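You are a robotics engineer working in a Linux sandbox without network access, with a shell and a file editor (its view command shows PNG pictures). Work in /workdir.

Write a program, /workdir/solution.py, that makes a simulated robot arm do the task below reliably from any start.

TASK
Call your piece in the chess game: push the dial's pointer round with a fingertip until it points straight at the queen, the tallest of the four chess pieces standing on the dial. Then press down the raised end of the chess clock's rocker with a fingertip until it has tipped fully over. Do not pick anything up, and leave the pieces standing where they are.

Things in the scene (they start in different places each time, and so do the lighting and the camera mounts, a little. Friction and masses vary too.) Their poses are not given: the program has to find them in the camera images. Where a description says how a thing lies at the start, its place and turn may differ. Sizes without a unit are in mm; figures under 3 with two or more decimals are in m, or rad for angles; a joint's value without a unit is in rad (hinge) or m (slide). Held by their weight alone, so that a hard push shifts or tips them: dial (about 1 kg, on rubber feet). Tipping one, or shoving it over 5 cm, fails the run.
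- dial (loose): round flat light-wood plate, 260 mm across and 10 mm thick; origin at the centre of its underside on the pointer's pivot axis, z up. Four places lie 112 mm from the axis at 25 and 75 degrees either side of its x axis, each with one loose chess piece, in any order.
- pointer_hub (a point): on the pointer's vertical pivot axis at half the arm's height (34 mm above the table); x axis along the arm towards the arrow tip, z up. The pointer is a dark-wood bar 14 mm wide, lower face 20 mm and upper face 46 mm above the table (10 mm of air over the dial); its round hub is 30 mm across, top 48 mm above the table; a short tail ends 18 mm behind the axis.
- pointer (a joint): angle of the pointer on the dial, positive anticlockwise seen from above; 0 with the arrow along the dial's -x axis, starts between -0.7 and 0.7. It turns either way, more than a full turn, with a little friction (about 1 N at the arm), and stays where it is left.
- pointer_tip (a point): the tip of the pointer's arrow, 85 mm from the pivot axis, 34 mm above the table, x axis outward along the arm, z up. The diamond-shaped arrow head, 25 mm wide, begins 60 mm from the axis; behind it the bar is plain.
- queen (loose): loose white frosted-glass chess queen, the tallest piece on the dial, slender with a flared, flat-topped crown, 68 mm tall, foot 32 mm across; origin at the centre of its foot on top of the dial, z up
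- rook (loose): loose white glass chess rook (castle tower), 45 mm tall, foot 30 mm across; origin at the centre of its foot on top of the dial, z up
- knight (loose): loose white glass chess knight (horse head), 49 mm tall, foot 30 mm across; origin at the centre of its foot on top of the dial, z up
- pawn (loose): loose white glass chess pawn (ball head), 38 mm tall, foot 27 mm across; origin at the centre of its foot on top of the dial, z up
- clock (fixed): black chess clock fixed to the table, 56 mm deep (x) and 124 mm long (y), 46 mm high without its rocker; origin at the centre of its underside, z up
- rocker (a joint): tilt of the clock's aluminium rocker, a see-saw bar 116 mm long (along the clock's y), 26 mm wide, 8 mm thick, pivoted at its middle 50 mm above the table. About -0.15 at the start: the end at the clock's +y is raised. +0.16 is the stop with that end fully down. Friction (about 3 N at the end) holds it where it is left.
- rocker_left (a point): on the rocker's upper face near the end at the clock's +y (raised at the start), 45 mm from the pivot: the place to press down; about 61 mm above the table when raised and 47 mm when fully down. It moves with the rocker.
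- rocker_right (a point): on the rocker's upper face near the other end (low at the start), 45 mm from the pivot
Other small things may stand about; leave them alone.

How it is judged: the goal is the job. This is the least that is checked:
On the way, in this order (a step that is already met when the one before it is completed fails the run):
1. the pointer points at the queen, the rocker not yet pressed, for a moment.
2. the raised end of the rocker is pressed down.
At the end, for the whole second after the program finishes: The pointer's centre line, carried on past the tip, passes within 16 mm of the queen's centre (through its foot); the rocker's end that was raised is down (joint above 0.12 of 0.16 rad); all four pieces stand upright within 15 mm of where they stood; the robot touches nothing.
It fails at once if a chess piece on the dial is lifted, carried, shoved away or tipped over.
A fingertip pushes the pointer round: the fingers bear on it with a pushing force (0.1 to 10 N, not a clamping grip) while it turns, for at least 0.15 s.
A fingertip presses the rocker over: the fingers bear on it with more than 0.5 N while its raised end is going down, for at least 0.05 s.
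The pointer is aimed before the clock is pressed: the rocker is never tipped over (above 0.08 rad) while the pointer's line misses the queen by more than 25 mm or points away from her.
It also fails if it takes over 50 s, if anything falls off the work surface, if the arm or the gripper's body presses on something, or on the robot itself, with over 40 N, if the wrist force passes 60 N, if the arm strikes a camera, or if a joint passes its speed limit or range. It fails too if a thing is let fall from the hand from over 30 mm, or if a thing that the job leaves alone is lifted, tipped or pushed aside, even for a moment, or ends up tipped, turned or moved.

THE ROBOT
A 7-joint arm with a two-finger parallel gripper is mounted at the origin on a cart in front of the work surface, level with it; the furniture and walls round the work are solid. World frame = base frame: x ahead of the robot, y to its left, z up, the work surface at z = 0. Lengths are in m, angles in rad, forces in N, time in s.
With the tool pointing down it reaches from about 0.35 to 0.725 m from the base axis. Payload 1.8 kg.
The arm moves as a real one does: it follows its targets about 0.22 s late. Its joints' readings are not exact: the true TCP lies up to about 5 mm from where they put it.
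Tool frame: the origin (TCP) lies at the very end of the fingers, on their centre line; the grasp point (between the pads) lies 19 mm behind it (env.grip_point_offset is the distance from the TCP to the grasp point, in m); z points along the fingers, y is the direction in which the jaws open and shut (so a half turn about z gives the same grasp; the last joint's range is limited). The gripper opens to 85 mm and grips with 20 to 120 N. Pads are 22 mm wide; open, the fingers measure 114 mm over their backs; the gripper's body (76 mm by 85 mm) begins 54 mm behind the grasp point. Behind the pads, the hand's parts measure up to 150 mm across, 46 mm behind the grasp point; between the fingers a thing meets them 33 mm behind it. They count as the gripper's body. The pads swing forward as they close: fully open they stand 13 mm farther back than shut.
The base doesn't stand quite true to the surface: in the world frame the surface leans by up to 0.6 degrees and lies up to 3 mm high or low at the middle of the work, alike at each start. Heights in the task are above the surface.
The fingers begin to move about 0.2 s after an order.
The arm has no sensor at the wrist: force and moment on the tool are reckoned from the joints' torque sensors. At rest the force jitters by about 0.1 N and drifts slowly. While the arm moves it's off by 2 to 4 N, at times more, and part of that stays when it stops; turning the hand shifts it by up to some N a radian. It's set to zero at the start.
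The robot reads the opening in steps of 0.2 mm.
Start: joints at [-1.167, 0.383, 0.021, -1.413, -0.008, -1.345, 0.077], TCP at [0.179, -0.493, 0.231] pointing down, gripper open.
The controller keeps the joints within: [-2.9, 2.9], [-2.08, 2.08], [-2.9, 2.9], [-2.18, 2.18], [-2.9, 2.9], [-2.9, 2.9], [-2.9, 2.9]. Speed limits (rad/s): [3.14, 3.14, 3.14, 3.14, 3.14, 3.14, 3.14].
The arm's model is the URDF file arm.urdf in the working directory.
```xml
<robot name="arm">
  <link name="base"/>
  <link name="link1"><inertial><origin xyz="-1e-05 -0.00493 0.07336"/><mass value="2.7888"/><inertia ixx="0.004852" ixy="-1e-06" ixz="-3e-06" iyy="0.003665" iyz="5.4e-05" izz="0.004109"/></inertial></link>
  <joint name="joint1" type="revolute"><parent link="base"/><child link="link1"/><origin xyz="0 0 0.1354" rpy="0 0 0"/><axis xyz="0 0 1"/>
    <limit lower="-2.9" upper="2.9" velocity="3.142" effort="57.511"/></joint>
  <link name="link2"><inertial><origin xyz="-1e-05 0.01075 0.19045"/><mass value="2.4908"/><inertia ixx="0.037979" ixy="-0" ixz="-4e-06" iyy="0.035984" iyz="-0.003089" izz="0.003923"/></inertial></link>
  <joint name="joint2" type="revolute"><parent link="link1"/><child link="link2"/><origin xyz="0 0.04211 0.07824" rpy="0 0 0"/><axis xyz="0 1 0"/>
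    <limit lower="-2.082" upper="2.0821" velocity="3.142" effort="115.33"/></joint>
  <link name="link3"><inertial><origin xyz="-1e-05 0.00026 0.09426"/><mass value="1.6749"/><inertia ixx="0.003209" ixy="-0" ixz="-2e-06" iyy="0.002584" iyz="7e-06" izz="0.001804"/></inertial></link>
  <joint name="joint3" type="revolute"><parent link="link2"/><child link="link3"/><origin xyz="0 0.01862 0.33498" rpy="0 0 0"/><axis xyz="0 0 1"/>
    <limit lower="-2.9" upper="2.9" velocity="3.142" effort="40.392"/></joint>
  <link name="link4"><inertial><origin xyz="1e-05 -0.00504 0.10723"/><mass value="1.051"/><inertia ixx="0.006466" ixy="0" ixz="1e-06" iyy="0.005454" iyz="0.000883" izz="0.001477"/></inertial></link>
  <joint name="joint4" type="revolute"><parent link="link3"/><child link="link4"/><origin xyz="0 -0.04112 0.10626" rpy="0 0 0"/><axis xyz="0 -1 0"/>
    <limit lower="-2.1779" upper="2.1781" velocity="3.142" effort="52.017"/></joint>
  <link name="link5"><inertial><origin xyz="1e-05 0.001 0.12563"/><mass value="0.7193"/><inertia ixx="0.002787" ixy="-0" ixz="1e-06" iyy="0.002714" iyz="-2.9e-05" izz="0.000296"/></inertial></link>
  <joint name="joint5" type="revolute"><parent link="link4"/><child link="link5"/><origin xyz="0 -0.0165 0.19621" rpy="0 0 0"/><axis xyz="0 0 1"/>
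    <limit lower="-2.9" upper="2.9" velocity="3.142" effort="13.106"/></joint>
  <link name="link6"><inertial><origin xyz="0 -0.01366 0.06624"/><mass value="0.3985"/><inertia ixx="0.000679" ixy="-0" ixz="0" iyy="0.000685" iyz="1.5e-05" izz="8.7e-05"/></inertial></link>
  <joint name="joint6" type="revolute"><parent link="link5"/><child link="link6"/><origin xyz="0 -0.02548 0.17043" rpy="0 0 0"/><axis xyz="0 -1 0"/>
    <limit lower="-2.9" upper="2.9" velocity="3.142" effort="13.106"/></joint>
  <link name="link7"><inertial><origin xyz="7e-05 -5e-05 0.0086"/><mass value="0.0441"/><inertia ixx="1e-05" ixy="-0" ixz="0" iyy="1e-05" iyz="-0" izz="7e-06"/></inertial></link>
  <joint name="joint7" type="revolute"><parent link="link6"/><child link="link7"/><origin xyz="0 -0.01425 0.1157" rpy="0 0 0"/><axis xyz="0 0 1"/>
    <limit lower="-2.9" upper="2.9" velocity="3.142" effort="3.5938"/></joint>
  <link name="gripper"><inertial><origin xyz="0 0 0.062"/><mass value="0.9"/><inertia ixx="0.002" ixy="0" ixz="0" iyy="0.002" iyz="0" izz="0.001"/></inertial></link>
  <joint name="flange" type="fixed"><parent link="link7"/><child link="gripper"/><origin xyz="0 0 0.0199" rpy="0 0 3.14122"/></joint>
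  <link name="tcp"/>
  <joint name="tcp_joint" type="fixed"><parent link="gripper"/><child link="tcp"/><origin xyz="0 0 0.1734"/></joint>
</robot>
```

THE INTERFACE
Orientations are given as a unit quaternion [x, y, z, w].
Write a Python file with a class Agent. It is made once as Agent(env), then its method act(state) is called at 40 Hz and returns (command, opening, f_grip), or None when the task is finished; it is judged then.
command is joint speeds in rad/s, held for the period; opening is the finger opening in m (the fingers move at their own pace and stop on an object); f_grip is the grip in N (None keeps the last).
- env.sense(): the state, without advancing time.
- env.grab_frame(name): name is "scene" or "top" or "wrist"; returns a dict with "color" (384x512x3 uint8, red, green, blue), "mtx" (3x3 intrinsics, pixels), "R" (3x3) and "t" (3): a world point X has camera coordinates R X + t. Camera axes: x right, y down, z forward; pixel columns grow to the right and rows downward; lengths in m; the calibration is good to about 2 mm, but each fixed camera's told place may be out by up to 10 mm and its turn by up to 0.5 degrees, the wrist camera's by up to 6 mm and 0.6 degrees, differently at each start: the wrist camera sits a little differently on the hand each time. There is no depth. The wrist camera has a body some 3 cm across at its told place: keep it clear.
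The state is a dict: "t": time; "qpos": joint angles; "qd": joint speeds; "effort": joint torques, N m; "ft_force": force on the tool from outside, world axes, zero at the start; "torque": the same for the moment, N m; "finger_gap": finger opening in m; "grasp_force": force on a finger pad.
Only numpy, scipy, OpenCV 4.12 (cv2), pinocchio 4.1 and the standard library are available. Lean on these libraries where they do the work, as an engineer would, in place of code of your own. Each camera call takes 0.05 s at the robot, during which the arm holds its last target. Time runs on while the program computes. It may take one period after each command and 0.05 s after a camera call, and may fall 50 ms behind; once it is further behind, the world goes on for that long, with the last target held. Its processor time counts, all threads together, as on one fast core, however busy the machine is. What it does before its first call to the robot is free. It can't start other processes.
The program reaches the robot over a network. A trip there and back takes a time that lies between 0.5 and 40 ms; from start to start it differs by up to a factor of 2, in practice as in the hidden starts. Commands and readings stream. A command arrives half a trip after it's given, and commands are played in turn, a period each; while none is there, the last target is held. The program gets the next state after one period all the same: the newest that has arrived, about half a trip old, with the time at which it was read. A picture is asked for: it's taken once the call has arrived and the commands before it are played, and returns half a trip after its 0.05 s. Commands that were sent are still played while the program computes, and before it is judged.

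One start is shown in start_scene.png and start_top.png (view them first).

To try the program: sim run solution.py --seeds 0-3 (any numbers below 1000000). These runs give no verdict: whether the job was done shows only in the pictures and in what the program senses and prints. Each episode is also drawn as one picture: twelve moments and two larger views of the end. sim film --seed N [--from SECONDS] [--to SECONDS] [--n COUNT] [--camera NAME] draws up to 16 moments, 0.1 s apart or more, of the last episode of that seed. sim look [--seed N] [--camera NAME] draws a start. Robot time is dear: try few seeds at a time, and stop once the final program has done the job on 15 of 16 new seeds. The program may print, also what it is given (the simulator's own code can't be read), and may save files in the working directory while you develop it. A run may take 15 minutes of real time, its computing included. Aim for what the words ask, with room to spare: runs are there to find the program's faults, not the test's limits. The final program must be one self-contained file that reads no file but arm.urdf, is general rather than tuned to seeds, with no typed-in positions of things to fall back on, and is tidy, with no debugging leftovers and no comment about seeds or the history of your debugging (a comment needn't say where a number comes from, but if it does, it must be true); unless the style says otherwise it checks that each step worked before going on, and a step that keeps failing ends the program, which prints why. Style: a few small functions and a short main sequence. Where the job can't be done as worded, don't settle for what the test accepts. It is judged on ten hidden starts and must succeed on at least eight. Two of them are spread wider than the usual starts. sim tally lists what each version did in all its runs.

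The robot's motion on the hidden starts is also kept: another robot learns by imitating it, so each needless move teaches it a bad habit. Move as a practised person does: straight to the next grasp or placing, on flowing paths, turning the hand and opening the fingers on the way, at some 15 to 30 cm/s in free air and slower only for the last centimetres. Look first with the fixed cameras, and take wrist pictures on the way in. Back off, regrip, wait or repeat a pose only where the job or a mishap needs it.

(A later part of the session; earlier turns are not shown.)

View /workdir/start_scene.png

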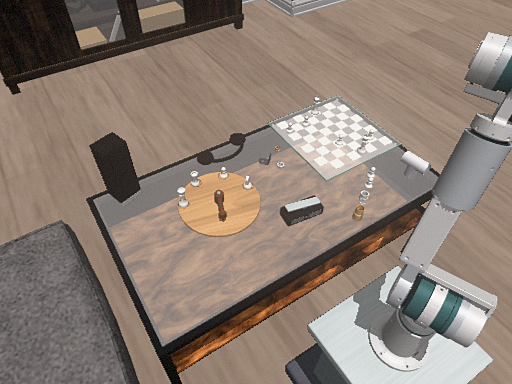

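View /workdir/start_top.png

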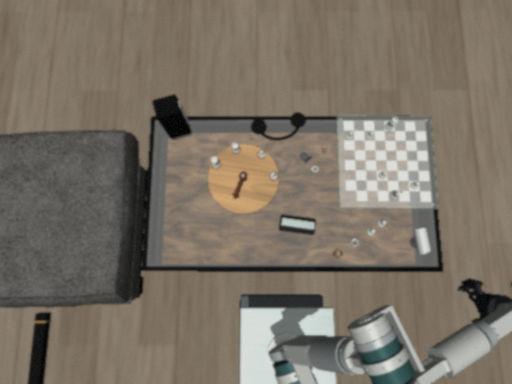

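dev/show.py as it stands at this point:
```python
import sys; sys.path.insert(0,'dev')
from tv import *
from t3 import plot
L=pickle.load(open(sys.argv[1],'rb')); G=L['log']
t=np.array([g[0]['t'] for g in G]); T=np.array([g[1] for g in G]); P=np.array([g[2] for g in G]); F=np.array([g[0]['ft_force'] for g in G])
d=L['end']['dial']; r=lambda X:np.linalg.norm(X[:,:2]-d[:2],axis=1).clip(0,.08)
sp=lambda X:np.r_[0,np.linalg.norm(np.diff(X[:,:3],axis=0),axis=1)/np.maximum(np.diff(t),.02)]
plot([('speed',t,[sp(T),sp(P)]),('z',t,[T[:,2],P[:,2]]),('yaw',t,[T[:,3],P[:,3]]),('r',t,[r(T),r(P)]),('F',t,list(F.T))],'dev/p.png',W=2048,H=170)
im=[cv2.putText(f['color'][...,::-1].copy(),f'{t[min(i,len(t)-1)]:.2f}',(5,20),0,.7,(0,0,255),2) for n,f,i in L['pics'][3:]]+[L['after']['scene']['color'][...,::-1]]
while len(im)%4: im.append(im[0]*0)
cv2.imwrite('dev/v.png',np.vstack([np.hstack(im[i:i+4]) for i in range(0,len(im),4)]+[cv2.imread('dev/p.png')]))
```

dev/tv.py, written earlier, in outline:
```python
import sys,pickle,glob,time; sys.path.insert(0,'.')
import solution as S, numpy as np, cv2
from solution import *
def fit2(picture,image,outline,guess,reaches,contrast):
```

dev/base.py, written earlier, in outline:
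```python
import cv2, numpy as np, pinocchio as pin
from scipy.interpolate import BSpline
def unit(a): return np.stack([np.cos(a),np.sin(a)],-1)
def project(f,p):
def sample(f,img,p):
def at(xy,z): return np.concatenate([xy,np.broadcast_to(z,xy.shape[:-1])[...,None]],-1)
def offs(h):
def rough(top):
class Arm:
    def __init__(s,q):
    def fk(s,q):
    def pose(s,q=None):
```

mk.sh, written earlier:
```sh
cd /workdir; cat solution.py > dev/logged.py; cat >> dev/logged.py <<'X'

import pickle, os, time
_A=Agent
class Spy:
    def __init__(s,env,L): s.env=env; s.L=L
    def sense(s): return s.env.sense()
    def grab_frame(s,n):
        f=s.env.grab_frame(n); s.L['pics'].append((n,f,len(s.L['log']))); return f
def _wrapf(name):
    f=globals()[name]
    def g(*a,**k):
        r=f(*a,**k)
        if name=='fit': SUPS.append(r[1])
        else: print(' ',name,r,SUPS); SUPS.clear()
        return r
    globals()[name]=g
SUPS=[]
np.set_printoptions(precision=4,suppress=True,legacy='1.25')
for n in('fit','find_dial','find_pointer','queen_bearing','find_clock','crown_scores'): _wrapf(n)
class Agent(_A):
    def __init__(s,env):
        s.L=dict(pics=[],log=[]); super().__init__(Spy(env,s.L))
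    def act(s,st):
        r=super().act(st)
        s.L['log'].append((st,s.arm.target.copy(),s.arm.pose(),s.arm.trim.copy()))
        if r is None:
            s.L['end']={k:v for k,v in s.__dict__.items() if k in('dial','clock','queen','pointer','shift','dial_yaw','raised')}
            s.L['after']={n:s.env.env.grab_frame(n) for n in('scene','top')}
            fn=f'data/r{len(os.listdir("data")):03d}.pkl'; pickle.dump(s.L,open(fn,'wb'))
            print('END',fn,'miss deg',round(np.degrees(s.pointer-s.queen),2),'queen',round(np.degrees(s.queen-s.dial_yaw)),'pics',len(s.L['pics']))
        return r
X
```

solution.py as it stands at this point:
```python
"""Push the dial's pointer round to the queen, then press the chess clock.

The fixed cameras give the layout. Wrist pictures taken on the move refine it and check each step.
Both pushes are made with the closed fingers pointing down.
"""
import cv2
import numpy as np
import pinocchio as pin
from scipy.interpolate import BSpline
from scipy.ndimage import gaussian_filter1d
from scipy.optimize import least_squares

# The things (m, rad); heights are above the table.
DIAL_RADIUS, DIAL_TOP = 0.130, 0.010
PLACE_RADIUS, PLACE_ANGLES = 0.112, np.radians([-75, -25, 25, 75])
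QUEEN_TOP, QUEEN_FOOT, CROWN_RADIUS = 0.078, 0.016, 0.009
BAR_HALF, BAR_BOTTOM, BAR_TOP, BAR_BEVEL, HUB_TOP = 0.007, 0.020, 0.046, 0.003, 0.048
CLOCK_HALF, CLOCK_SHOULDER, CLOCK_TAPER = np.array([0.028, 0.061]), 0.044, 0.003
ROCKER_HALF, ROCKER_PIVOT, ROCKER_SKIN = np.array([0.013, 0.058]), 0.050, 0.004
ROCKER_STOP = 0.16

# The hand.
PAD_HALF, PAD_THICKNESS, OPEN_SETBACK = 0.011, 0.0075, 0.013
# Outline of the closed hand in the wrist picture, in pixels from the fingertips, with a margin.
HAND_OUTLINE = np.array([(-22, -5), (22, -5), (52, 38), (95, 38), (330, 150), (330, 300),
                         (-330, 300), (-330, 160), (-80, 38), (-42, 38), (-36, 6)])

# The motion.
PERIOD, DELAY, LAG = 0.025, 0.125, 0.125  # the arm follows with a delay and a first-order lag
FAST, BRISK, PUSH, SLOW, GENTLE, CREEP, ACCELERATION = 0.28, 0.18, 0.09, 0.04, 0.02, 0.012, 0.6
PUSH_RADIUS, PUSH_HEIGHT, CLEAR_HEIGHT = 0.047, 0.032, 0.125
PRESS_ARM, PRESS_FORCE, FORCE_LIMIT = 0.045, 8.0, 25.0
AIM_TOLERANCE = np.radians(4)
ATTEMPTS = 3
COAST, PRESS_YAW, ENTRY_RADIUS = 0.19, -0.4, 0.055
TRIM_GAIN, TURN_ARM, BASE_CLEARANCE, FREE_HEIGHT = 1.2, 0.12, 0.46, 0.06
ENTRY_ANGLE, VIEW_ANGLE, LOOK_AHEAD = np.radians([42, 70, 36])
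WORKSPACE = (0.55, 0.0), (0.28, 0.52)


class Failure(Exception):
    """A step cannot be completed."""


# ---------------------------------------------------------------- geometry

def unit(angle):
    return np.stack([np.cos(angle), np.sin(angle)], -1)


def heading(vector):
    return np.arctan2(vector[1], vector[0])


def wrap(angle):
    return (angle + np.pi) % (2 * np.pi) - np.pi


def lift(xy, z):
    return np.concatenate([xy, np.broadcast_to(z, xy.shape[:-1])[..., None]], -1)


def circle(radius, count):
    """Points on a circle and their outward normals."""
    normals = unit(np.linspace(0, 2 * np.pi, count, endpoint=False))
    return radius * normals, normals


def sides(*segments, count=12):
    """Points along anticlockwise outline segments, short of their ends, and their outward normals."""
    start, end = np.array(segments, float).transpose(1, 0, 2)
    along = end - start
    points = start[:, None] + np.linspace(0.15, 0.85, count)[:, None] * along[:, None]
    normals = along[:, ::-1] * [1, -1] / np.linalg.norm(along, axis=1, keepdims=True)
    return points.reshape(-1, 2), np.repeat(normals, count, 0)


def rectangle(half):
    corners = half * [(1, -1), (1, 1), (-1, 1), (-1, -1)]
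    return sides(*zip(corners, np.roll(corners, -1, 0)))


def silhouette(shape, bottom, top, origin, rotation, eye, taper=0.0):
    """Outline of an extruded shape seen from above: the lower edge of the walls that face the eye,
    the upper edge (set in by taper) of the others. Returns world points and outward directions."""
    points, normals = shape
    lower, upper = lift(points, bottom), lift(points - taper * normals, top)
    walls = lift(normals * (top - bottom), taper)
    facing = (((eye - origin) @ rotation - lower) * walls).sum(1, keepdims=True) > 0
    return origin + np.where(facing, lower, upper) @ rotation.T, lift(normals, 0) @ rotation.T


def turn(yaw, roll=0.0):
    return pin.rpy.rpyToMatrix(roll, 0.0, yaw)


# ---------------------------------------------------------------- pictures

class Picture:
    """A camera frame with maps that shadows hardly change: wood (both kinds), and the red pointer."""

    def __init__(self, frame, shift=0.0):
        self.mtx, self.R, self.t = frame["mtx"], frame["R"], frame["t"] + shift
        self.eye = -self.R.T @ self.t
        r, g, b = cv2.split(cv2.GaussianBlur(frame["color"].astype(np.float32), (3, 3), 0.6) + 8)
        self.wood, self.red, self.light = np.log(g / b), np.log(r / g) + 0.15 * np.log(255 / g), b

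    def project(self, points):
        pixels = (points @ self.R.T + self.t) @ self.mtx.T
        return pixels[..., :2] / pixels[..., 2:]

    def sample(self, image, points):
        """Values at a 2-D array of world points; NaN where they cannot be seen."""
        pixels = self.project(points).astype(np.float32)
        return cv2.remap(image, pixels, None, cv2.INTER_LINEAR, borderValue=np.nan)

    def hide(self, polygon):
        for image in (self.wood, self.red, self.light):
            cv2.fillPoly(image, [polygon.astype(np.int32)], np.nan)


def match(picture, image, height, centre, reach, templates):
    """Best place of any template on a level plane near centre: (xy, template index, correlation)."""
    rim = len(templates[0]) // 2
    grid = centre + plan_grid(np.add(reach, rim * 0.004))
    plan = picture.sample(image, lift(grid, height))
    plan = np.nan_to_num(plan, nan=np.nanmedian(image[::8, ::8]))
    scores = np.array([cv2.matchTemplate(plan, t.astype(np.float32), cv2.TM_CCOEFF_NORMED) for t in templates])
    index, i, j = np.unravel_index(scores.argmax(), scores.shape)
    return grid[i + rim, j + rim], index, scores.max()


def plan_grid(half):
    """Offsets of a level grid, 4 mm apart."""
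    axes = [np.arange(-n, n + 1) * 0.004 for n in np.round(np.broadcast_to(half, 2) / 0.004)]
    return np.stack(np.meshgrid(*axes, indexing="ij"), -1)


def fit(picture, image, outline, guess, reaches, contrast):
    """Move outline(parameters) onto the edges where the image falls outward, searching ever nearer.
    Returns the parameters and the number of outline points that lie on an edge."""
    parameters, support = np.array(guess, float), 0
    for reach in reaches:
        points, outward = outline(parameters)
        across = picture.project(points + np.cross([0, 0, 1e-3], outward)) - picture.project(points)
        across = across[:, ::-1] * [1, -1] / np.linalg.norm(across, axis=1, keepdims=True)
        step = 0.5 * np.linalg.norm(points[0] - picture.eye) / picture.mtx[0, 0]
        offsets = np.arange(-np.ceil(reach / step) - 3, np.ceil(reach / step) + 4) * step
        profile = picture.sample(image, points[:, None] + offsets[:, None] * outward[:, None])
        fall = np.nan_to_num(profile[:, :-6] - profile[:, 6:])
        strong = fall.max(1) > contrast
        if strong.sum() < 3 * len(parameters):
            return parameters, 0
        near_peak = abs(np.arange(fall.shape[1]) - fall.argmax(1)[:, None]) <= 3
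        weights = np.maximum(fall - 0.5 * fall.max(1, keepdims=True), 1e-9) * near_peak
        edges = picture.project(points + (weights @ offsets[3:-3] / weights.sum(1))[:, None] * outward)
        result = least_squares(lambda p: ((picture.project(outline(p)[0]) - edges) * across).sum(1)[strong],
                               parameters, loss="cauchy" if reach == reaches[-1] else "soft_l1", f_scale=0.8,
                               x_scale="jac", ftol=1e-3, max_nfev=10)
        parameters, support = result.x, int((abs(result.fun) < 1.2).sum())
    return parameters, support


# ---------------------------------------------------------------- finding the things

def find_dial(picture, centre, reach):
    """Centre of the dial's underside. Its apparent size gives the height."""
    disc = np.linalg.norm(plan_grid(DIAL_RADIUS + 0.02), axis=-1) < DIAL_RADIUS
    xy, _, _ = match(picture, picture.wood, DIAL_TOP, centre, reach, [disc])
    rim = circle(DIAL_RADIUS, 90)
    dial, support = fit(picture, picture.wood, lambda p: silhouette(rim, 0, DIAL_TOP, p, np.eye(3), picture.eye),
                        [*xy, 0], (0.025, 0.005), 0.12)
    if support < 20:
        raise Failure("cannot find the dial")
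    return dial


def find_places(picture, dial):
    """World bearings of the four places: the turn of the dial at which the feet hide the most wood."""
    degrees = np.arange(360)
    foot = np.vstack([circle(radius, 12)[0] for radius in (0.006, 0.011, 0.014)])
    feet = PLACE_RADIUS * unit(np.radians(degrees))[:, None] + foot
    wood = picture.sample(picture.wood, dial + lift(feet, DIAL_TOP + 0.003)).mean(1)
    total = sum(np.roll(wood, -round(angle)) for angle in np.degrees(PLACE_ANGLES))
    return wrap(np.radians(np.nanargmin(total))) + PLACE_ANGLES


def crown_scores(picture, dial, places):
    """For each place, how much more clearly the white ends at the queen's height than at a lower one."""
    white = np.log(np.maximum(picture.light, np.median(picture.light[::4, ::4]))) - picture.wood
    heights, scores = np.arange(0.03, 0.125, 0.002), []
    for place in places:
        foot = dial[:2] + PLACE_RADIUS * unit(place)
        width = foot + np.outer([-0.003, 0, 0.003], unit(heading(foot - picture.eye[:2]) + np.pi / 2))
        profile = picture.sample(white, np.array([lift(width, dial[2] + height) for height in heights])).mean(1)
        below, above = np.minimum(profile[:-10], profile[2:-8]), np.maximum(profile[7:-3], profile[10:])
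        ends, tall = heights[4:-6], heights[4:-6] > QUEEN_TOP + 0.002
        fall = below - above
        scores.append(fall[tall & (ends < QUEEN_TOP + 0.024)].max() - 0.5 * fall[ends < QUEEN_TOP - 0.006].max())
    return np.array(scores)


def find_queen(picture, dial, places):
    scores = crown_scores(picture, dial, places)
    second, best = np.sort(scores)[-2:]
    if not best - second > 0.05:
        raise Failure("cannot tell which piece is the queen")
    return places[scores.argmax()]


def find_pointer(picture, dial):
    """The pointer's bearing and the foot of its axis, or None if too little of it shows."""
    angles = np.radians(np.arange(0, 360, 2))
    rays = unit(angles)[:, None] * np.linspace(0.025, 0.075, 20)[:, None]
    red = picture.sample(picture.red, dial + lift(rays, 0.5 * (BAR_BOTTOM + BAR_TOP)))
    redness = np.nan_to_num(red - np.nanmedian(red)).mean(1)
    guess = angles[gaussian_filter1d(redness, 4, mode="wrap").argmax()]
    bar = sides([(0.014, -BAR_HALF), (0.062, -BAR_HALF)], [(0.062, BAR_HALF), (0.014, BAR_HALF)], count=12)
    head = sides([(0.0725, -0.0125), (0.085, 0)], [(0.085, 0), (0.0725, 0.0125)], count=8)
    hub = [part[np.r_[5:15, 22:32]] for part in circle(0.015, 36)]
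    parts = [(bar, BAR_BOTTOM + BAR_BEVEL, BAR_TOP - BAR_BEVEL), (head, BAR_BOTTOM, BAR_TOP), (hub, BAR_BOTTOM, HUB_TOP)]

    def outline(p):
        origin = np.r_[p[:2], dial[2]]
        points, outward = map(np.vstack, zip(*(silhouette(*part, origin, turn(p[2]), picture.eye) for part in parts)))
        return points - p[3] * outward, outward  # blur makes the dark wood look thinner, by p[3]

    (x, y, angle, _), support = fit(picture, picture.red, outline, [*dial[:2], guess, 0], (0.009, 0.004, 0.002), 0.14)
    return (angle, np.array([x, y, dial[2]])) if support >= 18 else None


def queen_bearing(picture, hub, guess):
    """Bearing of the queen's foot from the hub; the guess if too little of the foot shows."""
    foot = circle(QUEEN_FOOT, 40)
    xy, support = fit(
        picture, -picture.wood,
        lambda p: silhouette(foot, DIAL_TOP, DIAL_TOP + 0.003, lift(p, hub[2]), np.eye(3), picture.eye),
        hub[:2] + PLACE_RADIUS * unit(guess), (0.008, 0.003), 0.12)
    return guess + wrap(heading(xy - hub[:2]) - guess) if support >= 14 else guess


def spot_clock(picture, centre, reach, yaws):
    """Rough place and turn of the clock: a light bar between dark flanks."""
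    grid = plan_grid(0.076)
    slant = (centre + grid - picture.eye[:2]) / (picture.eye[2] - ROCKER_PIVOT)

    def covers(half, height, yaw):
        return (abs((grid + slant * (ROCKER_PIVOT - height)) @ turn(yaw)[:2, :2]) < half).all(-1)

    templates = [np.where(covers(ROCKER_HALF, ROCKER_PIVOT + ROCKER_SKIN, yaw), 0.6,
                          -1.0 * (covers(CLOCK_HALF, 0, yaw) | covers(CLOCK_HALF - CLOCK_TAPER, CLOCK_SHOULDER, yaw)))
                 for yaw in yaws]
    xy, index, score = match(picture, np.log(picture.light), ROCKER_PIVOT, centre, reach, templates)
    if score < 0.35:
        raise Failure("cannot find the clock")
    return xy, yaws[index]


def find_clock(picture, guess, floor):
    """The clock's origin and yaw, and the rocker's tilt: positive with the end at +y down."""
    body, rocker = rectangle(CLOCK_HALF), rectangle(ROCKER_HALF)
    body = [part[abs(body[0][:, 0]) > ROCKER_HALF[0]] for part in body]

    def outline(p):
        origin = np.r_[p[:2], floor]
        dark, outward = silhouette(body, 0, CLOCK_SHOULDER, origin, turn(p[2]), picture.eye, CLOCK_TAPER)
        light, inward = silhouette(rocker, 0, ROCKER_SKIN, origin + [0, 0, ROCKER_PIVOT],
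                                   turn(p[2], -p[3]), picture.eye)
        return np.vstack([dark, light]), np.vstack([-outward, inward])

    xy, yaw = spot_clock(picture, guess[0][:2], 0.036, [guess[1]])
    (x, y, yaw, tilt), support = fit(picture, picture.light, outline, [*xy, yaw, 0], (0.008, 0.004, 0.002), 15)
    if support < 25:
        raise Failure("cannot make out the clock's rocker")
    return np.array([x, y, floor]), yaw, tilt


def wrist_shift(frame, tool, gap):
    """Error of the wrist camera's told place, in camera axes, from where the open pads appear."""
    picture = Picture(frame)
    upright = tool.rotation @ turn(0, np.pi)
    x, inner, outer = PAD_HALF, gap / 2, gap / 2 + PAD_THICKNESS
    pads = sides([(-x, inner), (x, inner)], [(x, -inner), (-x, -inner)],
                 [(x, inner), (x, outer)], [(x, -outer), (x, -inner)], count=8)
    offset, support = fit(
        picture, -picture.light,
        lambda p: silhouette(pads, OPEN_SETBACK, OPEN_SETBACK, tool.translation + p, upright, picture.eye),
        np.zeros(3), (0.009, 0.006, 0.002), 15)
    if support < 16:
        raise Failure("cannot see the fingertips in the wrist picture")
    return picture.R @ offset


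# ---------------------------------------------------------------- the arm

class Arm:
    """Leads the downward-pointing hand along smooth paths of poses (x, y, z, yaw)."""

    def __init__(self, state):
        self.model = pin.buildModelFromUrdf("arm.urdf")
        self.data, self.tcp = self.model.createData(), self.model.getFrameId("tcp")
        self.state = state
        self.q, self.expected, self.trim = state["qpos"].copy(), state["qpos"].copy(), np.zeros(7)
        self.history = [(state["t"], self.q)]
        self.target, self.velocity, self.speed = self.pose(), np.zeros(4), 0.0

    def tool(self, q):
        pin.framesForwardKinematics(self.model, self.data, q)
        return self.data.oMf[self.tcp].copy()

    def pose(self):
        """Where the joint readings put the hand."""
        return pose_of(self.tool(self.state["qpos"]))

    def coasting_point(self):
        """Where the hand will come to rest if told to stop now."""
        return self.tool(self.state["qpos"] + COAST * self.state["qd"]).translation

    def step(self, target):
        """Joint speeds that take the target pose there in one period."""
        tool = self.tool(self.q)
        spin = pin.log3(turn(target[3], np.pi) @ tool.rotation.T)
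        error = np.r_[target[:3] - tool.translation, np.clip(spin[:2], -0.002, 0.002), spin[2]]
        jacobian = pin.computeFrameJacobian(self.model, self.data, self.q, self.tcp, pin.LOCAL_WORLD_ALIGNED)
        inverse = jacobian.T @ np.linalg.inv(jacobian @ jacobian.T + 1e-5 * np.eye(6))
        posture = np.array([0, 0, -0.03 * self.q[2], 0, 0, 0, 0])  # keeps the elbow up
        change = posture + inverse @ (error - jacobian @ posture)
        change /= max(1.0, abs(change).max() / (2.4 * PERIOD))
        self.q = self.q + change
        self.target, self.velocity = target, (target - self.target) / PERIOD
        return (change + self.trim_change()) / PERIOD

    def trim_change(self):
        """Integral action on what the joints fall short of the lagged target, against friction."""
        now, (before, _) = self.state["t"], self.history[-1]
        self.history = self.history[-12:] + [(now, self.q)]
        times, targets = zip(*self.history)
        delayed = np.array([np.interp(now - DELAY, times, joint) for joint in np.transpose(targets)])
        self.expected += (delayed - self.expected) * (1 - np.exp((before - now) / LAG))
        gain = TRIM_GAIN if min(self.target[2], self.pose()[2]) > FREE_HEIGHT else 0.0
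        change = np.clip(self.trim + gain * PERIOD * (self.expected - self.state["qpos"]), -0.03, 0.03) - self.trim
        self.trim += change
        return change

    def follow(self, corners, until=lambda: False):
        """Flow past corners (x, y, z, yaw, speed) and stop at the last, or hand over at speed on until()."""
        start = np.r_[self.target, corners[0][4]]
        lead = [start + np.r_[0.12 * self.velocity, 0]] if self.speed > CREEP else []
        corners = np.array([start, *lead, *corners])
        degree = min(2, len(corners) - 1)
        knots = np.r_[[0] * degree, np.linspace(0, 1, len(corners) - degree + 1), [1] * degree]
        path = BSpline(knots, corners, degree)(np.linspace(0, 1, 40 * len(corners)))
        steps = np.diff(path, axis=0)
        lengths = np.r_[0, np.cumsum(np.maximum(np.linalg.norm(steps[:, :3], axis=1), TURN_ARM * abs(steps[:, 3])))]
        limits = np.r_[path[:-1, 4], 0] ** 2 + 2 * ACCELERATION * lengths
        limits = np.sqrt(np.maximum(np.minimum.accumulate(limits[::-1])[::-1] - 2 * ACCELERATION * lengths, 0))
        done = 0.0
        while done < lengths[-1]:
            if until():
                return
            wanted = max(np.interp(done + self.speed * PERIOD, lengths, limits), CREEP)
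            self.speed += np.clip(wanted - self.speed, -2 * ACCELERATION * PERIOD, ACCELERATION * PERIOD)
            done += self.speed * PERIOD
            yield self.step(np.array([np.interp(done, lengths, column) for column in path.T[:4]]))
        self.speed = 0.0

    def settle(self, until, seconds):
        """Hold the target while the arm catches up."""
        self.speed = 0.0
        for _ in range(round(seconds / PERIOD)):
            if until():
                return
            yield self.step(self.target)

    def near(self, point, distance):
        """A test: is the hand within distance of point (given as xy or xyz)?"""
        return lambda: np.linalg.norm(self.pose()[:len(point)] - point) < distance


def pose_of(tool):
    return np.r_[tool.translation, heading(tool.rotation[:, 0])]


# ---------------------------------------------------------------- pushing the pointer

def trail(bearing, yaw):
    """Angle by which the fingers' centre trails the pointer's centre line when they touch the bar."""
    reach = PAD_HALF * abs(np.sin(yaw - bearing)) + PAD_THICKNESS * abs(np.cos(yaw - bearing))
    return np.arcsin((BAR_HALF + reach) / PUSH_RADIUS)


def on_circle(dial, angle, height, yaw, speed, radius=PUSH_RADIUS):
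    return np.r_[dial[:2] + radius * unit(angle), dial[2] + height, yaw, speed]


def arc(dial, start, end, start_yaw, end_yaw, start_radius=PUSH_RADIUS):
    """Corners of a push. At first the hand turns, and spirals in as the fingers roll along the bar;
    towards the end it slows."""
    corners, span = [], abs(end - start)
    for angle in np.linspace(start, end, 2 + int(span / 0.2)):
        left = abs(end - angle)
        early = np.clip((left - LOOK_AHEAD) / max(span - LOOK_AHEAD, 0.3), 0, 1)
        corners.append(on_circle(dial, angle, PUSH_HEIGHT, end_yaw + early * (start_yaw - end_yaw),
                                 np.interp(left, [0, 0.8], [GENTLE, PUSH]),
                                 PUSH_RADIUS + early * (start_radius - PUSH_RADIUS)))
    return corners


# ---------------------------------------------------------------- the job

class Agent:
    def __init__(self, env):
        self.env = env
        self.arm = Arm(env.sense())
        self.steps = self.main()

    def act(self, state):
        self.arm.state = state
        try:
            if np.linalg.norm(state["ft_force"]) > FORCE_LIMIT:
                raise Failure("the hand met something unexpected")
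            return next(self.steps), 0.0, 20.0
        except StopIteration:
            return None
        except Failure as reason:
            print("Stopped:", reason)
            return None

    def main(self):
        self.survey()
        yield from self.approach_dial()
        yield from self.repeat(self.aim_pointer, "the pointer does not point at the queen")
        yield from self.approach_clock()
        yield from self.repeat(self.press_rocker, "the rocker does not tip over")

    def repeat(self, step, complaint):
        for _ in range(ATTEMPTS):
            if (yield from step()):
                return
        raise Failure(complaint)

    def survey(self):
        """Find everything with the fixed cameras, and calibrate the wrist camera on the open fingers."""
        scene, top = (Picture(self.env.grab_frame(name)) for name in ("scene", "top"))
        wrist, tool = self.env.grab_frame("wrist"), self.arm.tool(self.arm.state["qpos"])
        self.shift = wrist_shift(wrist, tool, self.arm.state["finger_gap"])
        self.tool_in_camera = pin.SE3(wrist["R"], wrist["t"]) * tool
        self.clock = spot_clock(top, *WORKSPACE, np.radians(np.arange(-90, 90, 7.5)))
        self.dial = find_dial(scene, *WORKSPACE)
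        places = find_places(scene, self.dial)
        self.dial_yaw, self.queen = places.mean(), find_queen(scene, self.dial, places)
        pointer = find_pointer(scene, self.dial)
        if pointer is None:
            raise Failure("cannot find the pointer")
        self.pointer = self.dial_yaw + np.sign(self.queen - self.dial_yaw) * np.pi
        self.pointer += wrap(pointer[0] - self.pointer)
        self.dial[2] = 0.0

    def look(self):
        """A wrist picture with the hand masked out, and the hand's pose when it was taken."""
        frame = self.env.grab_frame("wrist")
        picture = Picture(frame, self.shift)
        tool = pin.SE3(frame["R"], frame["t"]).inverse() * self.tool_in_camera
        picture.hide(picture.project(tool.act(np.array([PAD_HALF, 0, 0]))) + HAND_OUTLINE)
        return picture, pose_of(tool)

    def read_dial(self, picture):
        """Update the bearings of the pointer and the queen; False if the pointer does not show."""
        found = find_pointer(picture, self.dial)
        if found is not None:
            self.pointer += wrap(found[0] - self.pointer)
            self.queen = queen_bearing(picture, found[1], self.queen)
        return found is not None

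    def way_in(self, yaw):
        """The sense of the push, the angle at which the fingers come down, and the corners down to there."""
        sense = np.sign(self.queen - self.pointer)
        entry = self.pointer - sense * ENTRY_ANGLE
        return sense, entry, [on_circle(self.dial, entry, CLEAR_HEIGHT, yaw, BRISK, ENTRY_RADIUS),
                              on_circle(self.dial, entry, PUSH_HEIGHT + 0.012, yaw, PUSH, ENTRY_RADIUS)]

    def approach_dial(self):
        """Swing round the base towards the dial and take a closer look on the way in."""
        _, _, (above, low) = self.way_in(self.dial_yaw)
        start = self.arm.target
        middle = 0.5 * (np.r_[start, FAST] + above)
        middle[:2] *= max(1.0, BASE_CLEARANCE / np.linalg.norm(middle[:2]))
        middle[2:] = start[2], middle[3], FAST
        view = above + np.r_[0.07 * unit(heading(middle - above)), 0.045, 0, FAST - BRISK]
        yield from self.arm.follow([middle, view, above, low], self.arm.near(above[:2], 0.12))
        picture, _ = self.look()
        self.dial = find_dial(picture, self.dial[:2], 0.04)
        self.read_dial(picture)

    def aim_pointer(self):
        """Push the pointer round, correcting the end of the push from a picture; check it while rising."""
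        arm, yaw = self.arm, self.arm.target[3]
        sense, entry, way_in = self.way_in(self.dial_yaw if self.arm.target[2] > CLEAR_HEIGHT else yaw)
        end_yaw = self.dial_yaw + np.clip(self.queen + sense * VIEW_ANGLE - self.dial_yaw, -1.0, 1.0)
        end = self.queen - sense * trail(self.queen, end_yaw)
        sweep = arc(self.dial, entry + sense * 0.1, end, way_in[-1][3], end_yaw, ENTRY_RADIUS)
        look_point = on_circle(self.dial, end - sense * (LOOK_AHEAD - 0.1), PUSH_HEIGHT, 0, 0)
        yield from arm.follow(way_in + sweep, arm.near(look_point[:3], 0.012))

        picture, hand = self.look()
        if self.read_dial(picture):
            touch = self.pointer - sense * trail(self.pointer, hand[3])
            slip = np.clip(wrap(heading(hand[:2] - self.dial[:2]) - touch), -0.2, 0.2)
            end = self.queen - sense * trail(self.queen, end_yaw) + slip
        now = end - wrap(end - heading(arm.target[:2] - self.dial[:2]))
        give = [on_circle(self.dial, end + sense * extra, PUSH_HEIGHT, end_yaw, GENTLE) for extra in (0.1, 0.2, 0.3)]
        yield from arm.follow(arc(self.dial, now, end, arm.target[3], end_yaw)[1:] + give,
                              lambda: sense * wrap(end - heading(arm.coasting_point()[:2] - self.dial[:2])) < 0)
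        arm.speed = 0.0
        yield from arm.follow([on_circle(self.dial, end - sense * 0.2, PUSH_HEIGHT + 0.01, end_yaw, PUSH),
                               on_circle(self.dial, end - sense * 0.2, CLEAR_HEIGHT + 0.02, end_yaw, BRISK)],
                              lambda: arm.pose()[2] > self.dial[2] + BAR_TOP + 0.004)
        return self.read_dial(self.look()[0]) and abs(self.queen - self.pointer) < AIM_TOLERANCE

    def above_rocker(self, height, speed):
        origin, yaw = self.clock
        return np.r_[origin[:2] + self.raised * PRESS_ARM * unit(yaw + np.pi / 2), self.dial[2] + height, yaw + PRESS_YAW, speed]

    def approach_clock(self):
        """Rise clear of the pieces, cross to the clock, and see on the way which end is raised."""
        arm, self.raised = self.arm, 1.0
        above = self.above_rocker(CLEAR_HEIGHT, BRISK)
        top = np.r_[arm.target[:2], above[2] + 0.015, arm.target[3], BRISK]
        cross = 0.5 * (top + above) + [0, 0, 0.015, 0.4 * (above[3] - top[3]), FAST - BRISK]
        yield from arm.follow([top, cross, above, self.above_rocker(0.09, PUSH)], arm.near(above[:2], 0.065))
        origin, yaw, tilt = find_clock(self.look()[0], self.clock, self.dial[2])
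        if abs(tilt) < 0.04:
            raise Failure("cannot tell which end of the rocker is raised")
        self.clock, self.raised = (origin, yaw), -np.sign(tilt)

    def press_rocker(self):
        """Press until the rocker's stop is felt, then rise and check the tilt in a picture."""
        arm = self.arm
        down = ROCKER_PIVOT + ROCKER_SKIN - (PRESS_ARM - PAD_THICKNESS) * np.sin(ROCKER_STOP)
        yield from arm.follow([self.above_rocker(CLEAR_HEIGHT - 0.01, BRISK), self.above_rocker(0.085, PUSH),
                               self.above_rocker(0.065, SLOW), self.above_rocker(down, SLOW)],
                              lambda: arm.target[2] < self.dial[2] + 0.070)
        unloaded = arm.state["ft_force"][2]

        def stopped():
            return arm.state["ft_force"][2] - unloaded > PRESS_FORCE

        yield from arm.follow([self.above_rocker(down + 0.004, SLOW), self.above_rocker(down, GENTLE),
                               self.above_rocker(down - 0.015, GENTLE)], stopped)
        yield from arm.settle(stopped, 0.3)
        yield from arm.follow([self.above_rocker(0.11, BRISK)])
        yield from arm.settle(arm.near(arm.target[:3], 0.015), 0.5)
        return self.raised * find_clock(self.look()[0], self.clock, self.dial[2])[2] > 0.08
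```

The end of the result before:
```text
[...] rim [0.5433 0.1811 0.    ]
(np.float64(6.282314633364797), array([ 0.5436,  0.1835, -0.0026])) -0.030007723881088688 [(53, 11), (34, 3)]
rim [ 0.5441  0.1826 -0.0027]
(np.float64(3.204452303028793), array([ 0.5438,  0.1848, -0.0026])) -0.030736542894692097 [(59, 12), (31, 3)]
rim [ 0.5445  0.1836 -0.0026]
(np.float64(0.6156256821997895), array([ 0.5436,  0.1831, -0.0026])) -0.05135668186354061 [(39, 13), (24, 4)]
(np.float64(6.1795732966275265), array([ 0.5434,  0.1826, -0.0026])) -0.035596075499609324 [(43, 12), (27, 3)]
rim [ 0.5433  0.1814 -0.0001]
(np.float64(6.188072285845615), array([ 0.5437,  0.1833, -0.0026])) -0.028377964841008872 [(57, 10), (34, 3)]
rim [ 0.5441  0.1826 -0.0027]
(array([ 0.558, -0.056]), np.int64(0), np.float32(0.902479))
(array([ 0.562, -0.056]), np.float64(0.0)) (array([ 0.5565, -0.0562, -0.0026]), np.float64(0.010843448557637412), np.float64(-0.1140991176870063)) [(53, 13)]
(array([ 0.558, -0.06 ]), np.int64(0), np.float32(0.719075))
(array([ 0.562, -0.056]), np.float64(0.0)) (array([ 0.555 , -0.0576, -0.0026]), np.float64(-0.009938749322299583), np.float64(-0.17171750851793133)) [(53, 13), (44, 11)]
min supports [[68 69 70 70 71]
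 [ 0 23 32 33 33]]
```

```bash
cd /workdir; python - <<'E'
s=open('solution.py').read()
a=s.index('def find_pointer'); b=s.index('    bar = sides([(0.014')
s=s[:a]+'''def spot_pointer(picture, dial):
    """Rough bearing of the pointer: the reddest ray from the axis."""
    angles = np.radians(np.arange(0, 360, 2))
    rays = unit(angles)[:, None] * np.linspace(0.025, 0.075, 20)[:, None]
    red = picture.sample(picture.red, dial + lift(rays, 0.5 * (BAR_BOTTOM + BAR_TOP)))
    redness = np.nan_to_num(red - np.nanmedian(red)).mean(1)
    return angles[gaussian_filter1d(redness, 4, mode="wrap").argmax()]


def find_pointer(picture, dial):
    """The pointer's bearing and the foot of its axis, or None if too little of it shows."""
'''+s[b:]
s=s.replace("""    (x, y, angle, _), support = fit(picture, picture.red, outline, [*dial[:2], guess, 0], (0.009""","""    guess = [*dial[:2], spot_pointer(picture, dial), 0]
    (x, y, angle, _), support = fit(picture, picture.red, outline, guess, (0.009""")
s=s.replace('''        pointer = find_pointer(scene, self.dial)
        if pointer is None:
            raise Failure("cannot find the pointer")
''','').replace("wrap(pointer[0] - self.pointer)","wrap(spot_pointer(scene, self.dial) - self.pointer)")
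open('solution.py','w').write(s)
E
sed -i "s/'find_dial','find_pointer'/'find_dial','spot_pointer','find_pointer'/" dev/mk.sh; sh dev/mk.sh; sim run dev/logged.py --seeds 2; python dev/show.py data/r007.pkl
```

View /workdir/dev/v.png

```text
seed 2: ran (11.63 s)
  peaks (forces smoothed over 0.04 s; joint_speed as a share of its limit): {'wrist_N': 3.17, 'joint_speed': 0.17}
  printed:
      find_dial [ 0.5465  0.1871 -0.012 ] [32, 76]
      crown_scores [-0.1708 -0.2287  0.5184 -0.2216] []
      spot_pointer 3.2114058236695664 []
      find_dial [ 0.5446  0.1838 -0.0028] [60]
      spot_pointer 3.2114058236695664 []
      find_pointer (3.2055968356170768, array([ 0.5437,  0.1851, -0.0028])) [60]
      queen_bearing -0.03150035116675415 [29]
      spot_pointer 0.6632251157578453 []
      find_pointer (0.7073866301757415, array([ 0.5436,  0.1835, -0.0028])) [34]
      queen_bearing -0.05438072147409606 [22]
      spot_pointer 0.0 []
      find_pointer (0.03900660163213566, array([ 0.5433,  0.1827, -0.0028])) [45]
      queen_bearing -0.03975679969102636 [27]
      spot_pointer 0.0 []
      find_pointer (0.03764251350083185, array([ 0.5436,  0.1823, -0.0028])) [47]
      queen_bearing -0.04085952410957233 [28]
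      spot_pointer 0.0 []
      find_pointer (0.037374705579192376, array([ 0.5436,  0.1826, -0.0028])) [46]
      queen_bearing -0.040054882567090944 [28]
      spot_pointer 0.0 []
      find_pointer (0.03800674992917373, array([ 0.5436,  0.1822, -0.0028])) [47]
      queen_bearing -0.040346372111457585 [26]
      spot_pointer 0.0 []
      find_pointer (0.03987675527520553, array([ 0.5435,  0.1825, -0.0028])) [48]
      queen_bearing -0.03913625792727021 [28]
    Stopped: the pointer does not point at the queen
    END data/r007.pkl miss deg 4.53 queen 26 pics 10
seed 2 drawn, picture: /workdir/pics/film_8_2.png
1 run
```

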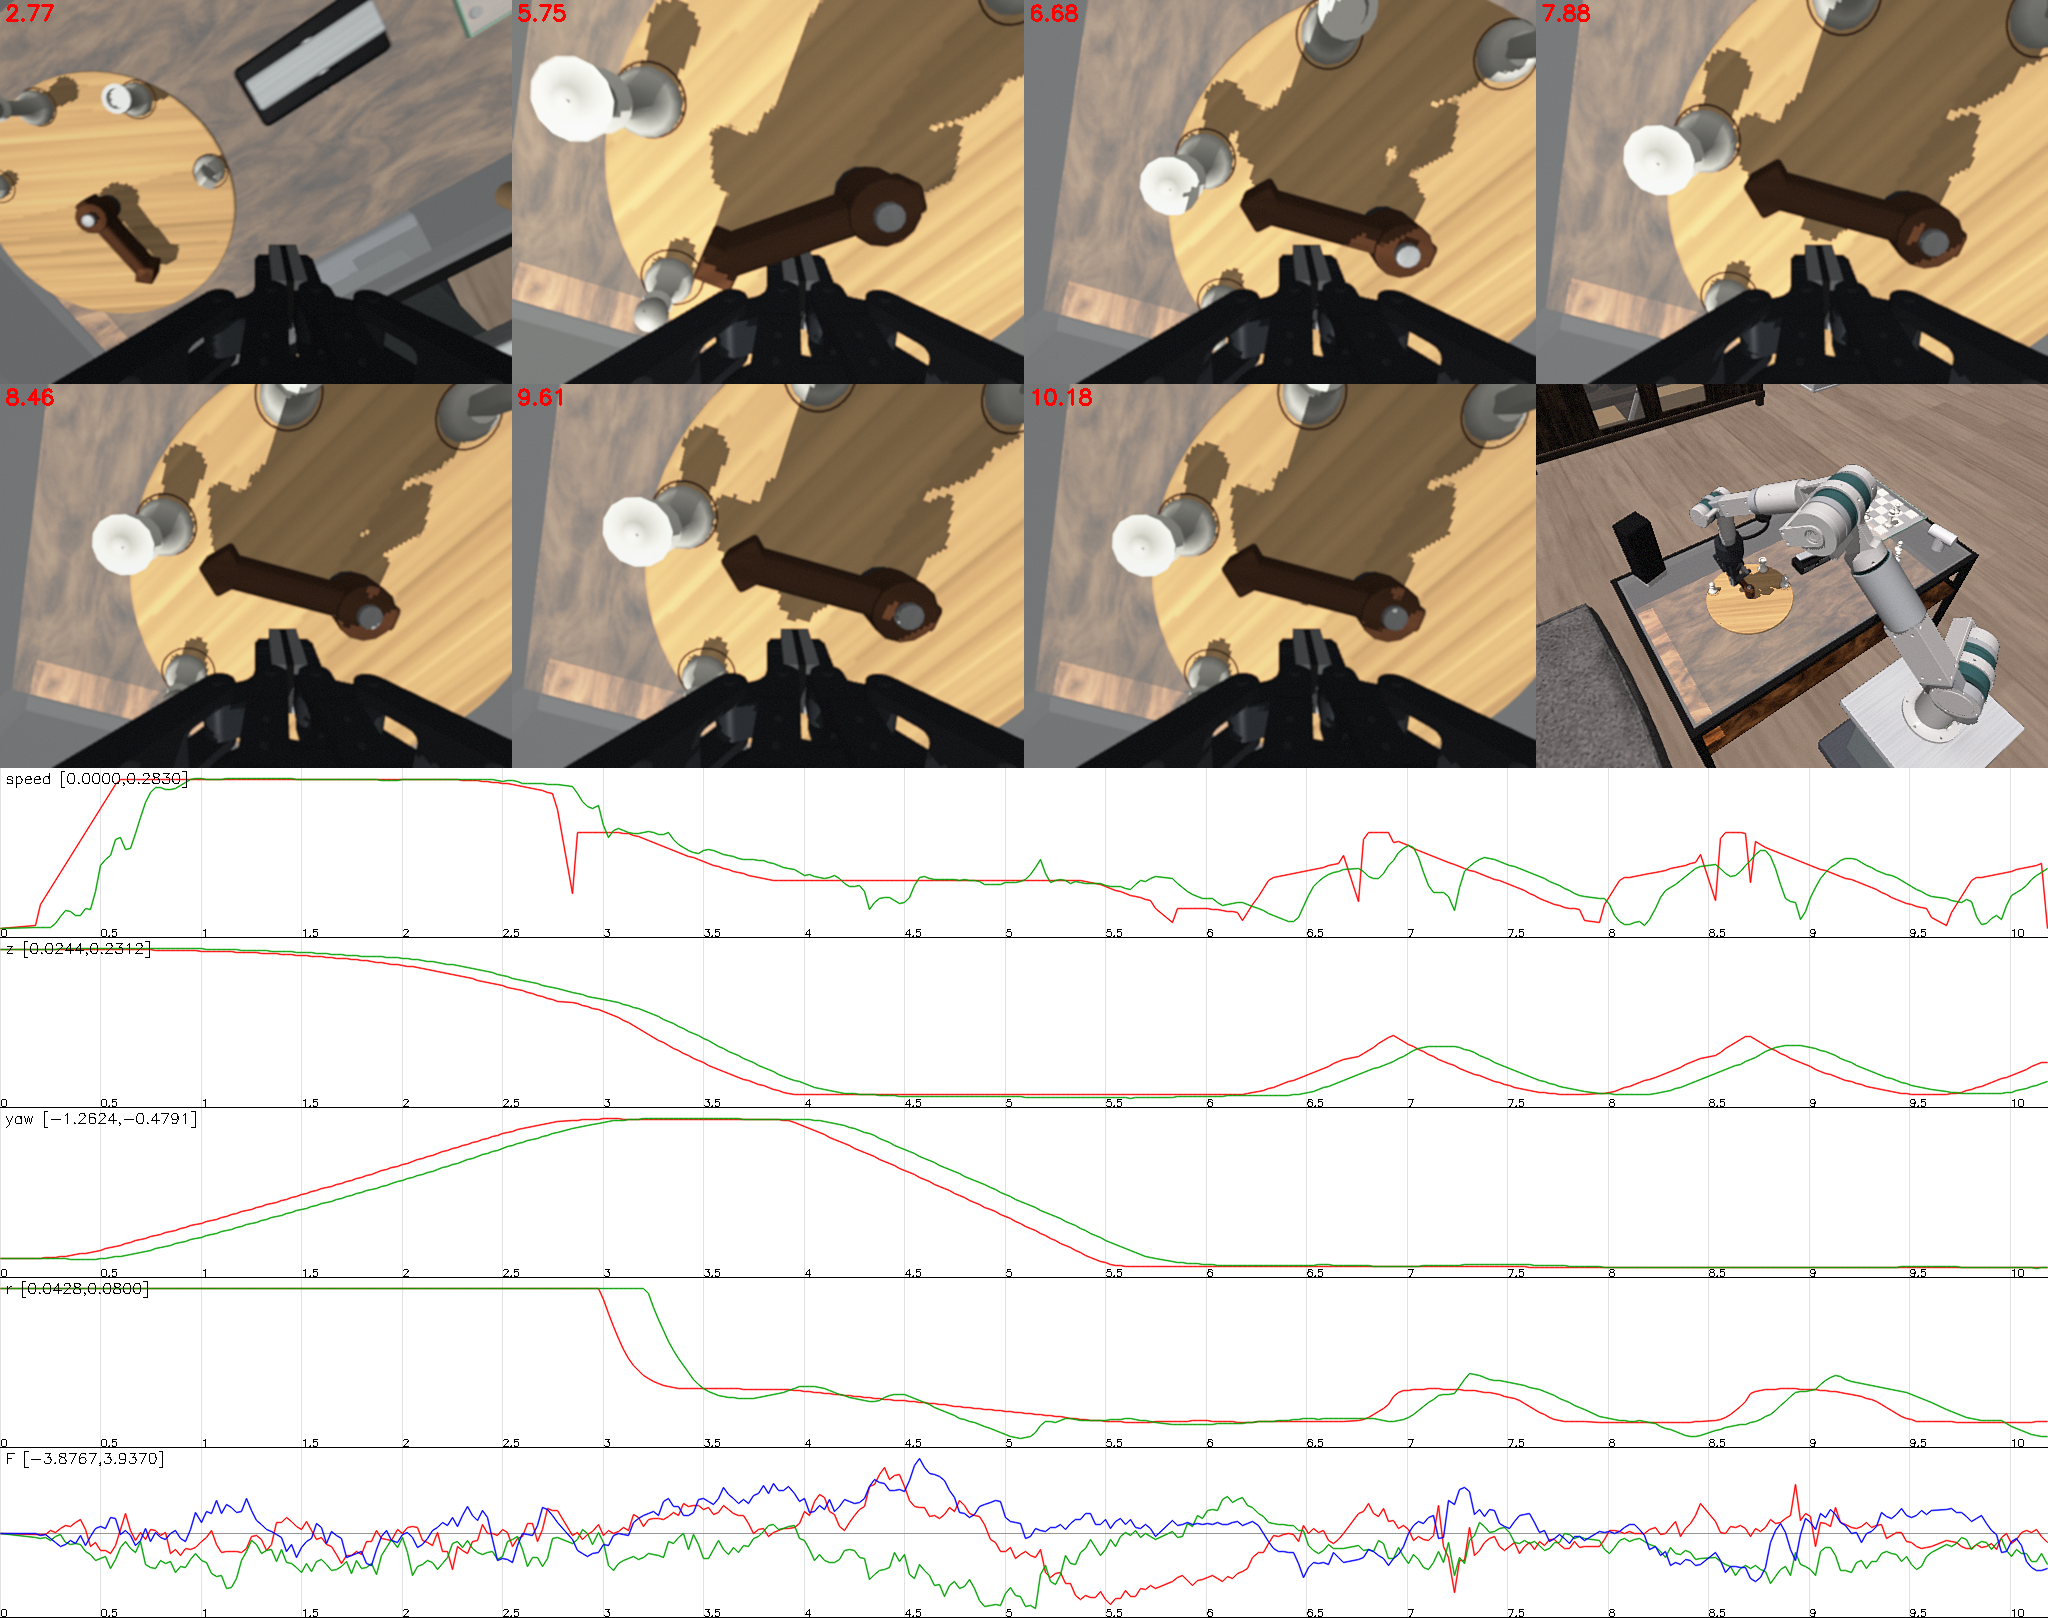

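```bash
cd /workdir; cat > dev/ta.py <<'E'
import sys; sys.path.insert(0,'dev')
from tv import *
import base
for fn in sys.argv[1:]:
    L=pickle.load(open(fn,'rb')); E=L['end']; pics=L['pics']; G=L['log']; d=E['dial']
    a=base.Arm(G[0][0]['qpos']); tic=pin.SE3(pics[2][1]['R'],pics[2][1]['t'])*a.fk(a.q); R=[]
    for n,fr,i in pics[4:6]:
        w=Picture(fr,E['shift']); tool=pin.SE3(fr['R'],fr['t']).inverse()*tic; w.hide(w.project(tool.act(np.array([PAD_HALF,0,0])))+HAND_OUTLINE)
        p=find_pointer(w,d); R.append((p,queen_bearing(w,p[1],E['queen']),pose_of(tool),i))
    sense=np.sign(wrap(R[0][1]-R[0][0][0]))
    def gap(h,b):
        n=sense*unit(b+np.pi/2); return round(1e3*((d[:2]-h[:2])@n),1), round(1e3*(BAR_HALF+PAD_HALF*abs(np.sin(h[3]-b))+PAD_THICKNESS*abs(np.cos(h[3]-b))),1), round(np.degrees(sense*wrap(h[3]-b)))
    H=np.array([g[2] for g in G[R[0][3]:R[1][3]]]); H=H[H[:,2]<d[2]+.042]; ang=sense*wrap(np.arctan2(*(H[:,:2]-d[:2]).T[::-1])-E['queen']); h=H[ang.argmax()]
    print(fn,'sense',sense,'mid gap/model/relyaw',gap(R[0][2],R[0][0][0]),'final',gap(h,R[1][0][0]),'queen',np.degrees([R[0][1],R[1][1]]).round(1),'over',round(np.degrees(sense*wrap(R[1][0][0]-R[1][1])),1),'z',round(1e3*(h[2]-d[2]),1),'hub',(1e3*(R[0][0][1]-d)[:2]).round(1),(1e3*(R[1][0][1]-d)[:2]).round(1))
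    if len(sys.argv)<5: print(np.degrees(ang[::2]).round(1))
E
python dev/ta.py data/r005.pkl data/r006.pkl data/r007.pkl
```

```text
data/r005.pkl sense -1.0 mid gap/model/relyaw (np.float64(19.6), np.float64(19.6), 105) final (np.float64(18.9), np.float64(20.1), 65) queen [-2.9 -2. ] over 3.9 z 32.4 hub [-0.9 -0.5] [-1.2 -1. ]
[-61.3 -49.4 -45.  -41.8 -39.4 -36.8 -33.8 -30.8 -28.  -25.6 -23.8 -22.2 -20.8 -19.8 -19.3 -19.4 -19.4 -20.  -20.6 -20.7]
data/r006.pkl sense -1.0 mid gap/model/relyaw (np.float64(20.5), np.float64(20.0), 113) final (np.float64(18.7), np.float64(19.8), 71) queen [-3.1 -2.1] over -1.9 z 32.0 hub [-1.  -0.1] [-1.1 -1.2]
[-71.6 -59.5 -54.6 -50.6 -47.  -43.5 -40.6 -37.8 -35.1 -32.7 -30.7 -28.8 -27.1 -25.9 -25.2 -25.  -24.9 -25.1 -25.1]
data/r007.pkl sense -1.0 mid gap/model/relyaw (np.float64(20.0), np.float64(19.9), 110) final (np.float64(18.6), np.float64(19.7), 74) queen [-3.1 -2.3] over -4.5 z 33.0 hub [-1.  -0.3] [-1.4 -1.1]
[-69.2 -57.1 -52.6 -48.8 -45.4 -42.2 -39.5 -36.6 -33.8 -31.4 -29.5 -28.3 -27.7 -27.6 -27.5 -27.6]
```

```bash
cd /workdir; cat > dev/tb.py <<'E'
import sys; sys.path.insert(0,'dev')
from tv import *
import base
for fn in sys.argv[1:]:
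    L=pickle.load(open(fn,'rb')); E=L['end']; pics=L['pics']; G=L['log'][pics[4][2]:pics[5][2]]; d=E['dial']; a=base.Arm(G[0][0]['qpos'])
    an=lambda p: np.degrees(wrap(heading(p[:2]-d[:2])-E['queen']))
    for g in G[:30]:
        st=g[0]; print(round(st['t'],3),round(an(g[1]),1),round(1e3*g[1][2]),round(an(g[2]),1),round(an(a.fk(st['qpos']+.1*st['qd']).translation)-an(g[2]),1))
    print()
E
python dev/tb.py data/r006.pkl > /tmp/a;  python dev/tb.py data/r007.pkl > /tmp/b; paste /tmp/a /tmp/b
```

```text
5.675 46.5 28 71.6 -9.1	5.75 45.2 29 69.2 -11.7
5.758 45.4 28 62.2 -11.3	5.833 44.1 29 59.7 -10.7
5.783 44.2 28 59.5 -10.8	5.858 43.0 29 57.1 -10.0
5.808 43.1 28 56.9 -9.9	5.883 41.9 29 54.7 -8.9
5.833 42.0 28 54.6 -8.8	5.908 40.8 29 52.6 -8.2
5.858 40.8 28 52.5 -7.6	5.933 39.7 29 50.6 -7.2
5.883 39.7 28 50.6 -7.3	5.958 38.6 29 48.8 -7.2
5.908 38.5 28 48.8 -7.0	5.983 37.4 29 47.1 -6.8
5.933 37.4 28 47.0 -7.1	6.008 36.3 29 45.4 -6.9
5.958 36.3 28 45.3 -7.1	6.033 35.3 29 43.7 -6.6
5.983 35.2 28 43.5 -6.9	6.058 34.2 29 42.2 -5.1
6.008 34.2 28 42.0 -5.5	6.083 33.2 29 40.9 -5.2
6.033 33.2 28 40.6 -5.5	6.108 32.3 29 39.5 -5.7
6.058 32.2 28 39.2 -5.9	6.133 31.3 29 38.1 -5.9
6.083 31.3 28 37.8 -5.6	6.158 30.5 29 36.6 -5.7
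6.108 30.5 28 36.4 -5.2	6.183 30.6 30 35.1 -5.6
6.133 29.6 28 35.1 -5.1	6.208 30.9 30 33.8 -5.0
6.158 28.8 28 33.8 -4.6	6.233 31.3 31 32.5 -4.7
6.183 28.0 28 32.7 -4.5	6.258 31.7 33 31.4 -4.1
6.208 27.3 28 31.6 -3.9	6.283 32.1 35 30.4 -3.8
6.233 27.6 29 30.7 -3.9	6.308 32.5 37 29.5 -3.1
6.258 28.0 29 29.7 -3.7	6.333 32.8 39 28.9 -2.3
6.283 28.6 30 28.8 -3.6	6.358 33.1 42 28.3 -1.8
6.308 29.2 32 27.9 -3.4	6.383 33.4 44 27.9 -1.1
6.333 29.8 34 27.1 -3.0	6.408 33.6 47 27.7 -0.6
6.358 30.4 36 26.4 -2.4	6.433 33.8 49 27.6 -0.3
6.383 31.0 38 25.9 -2.0	6.458 34.0 52 27.6 -0.4
6.408 31.4 40 25.4 -1.5	6.483 34.2 54 27.5 -0.6
6.433 31.9 43 25.2 -0.7	6.508 34.3 57 27.5 0.4
6.458 32.3 45 25.1 -0.1	6.533 34.5 60 27.6 0.1
```

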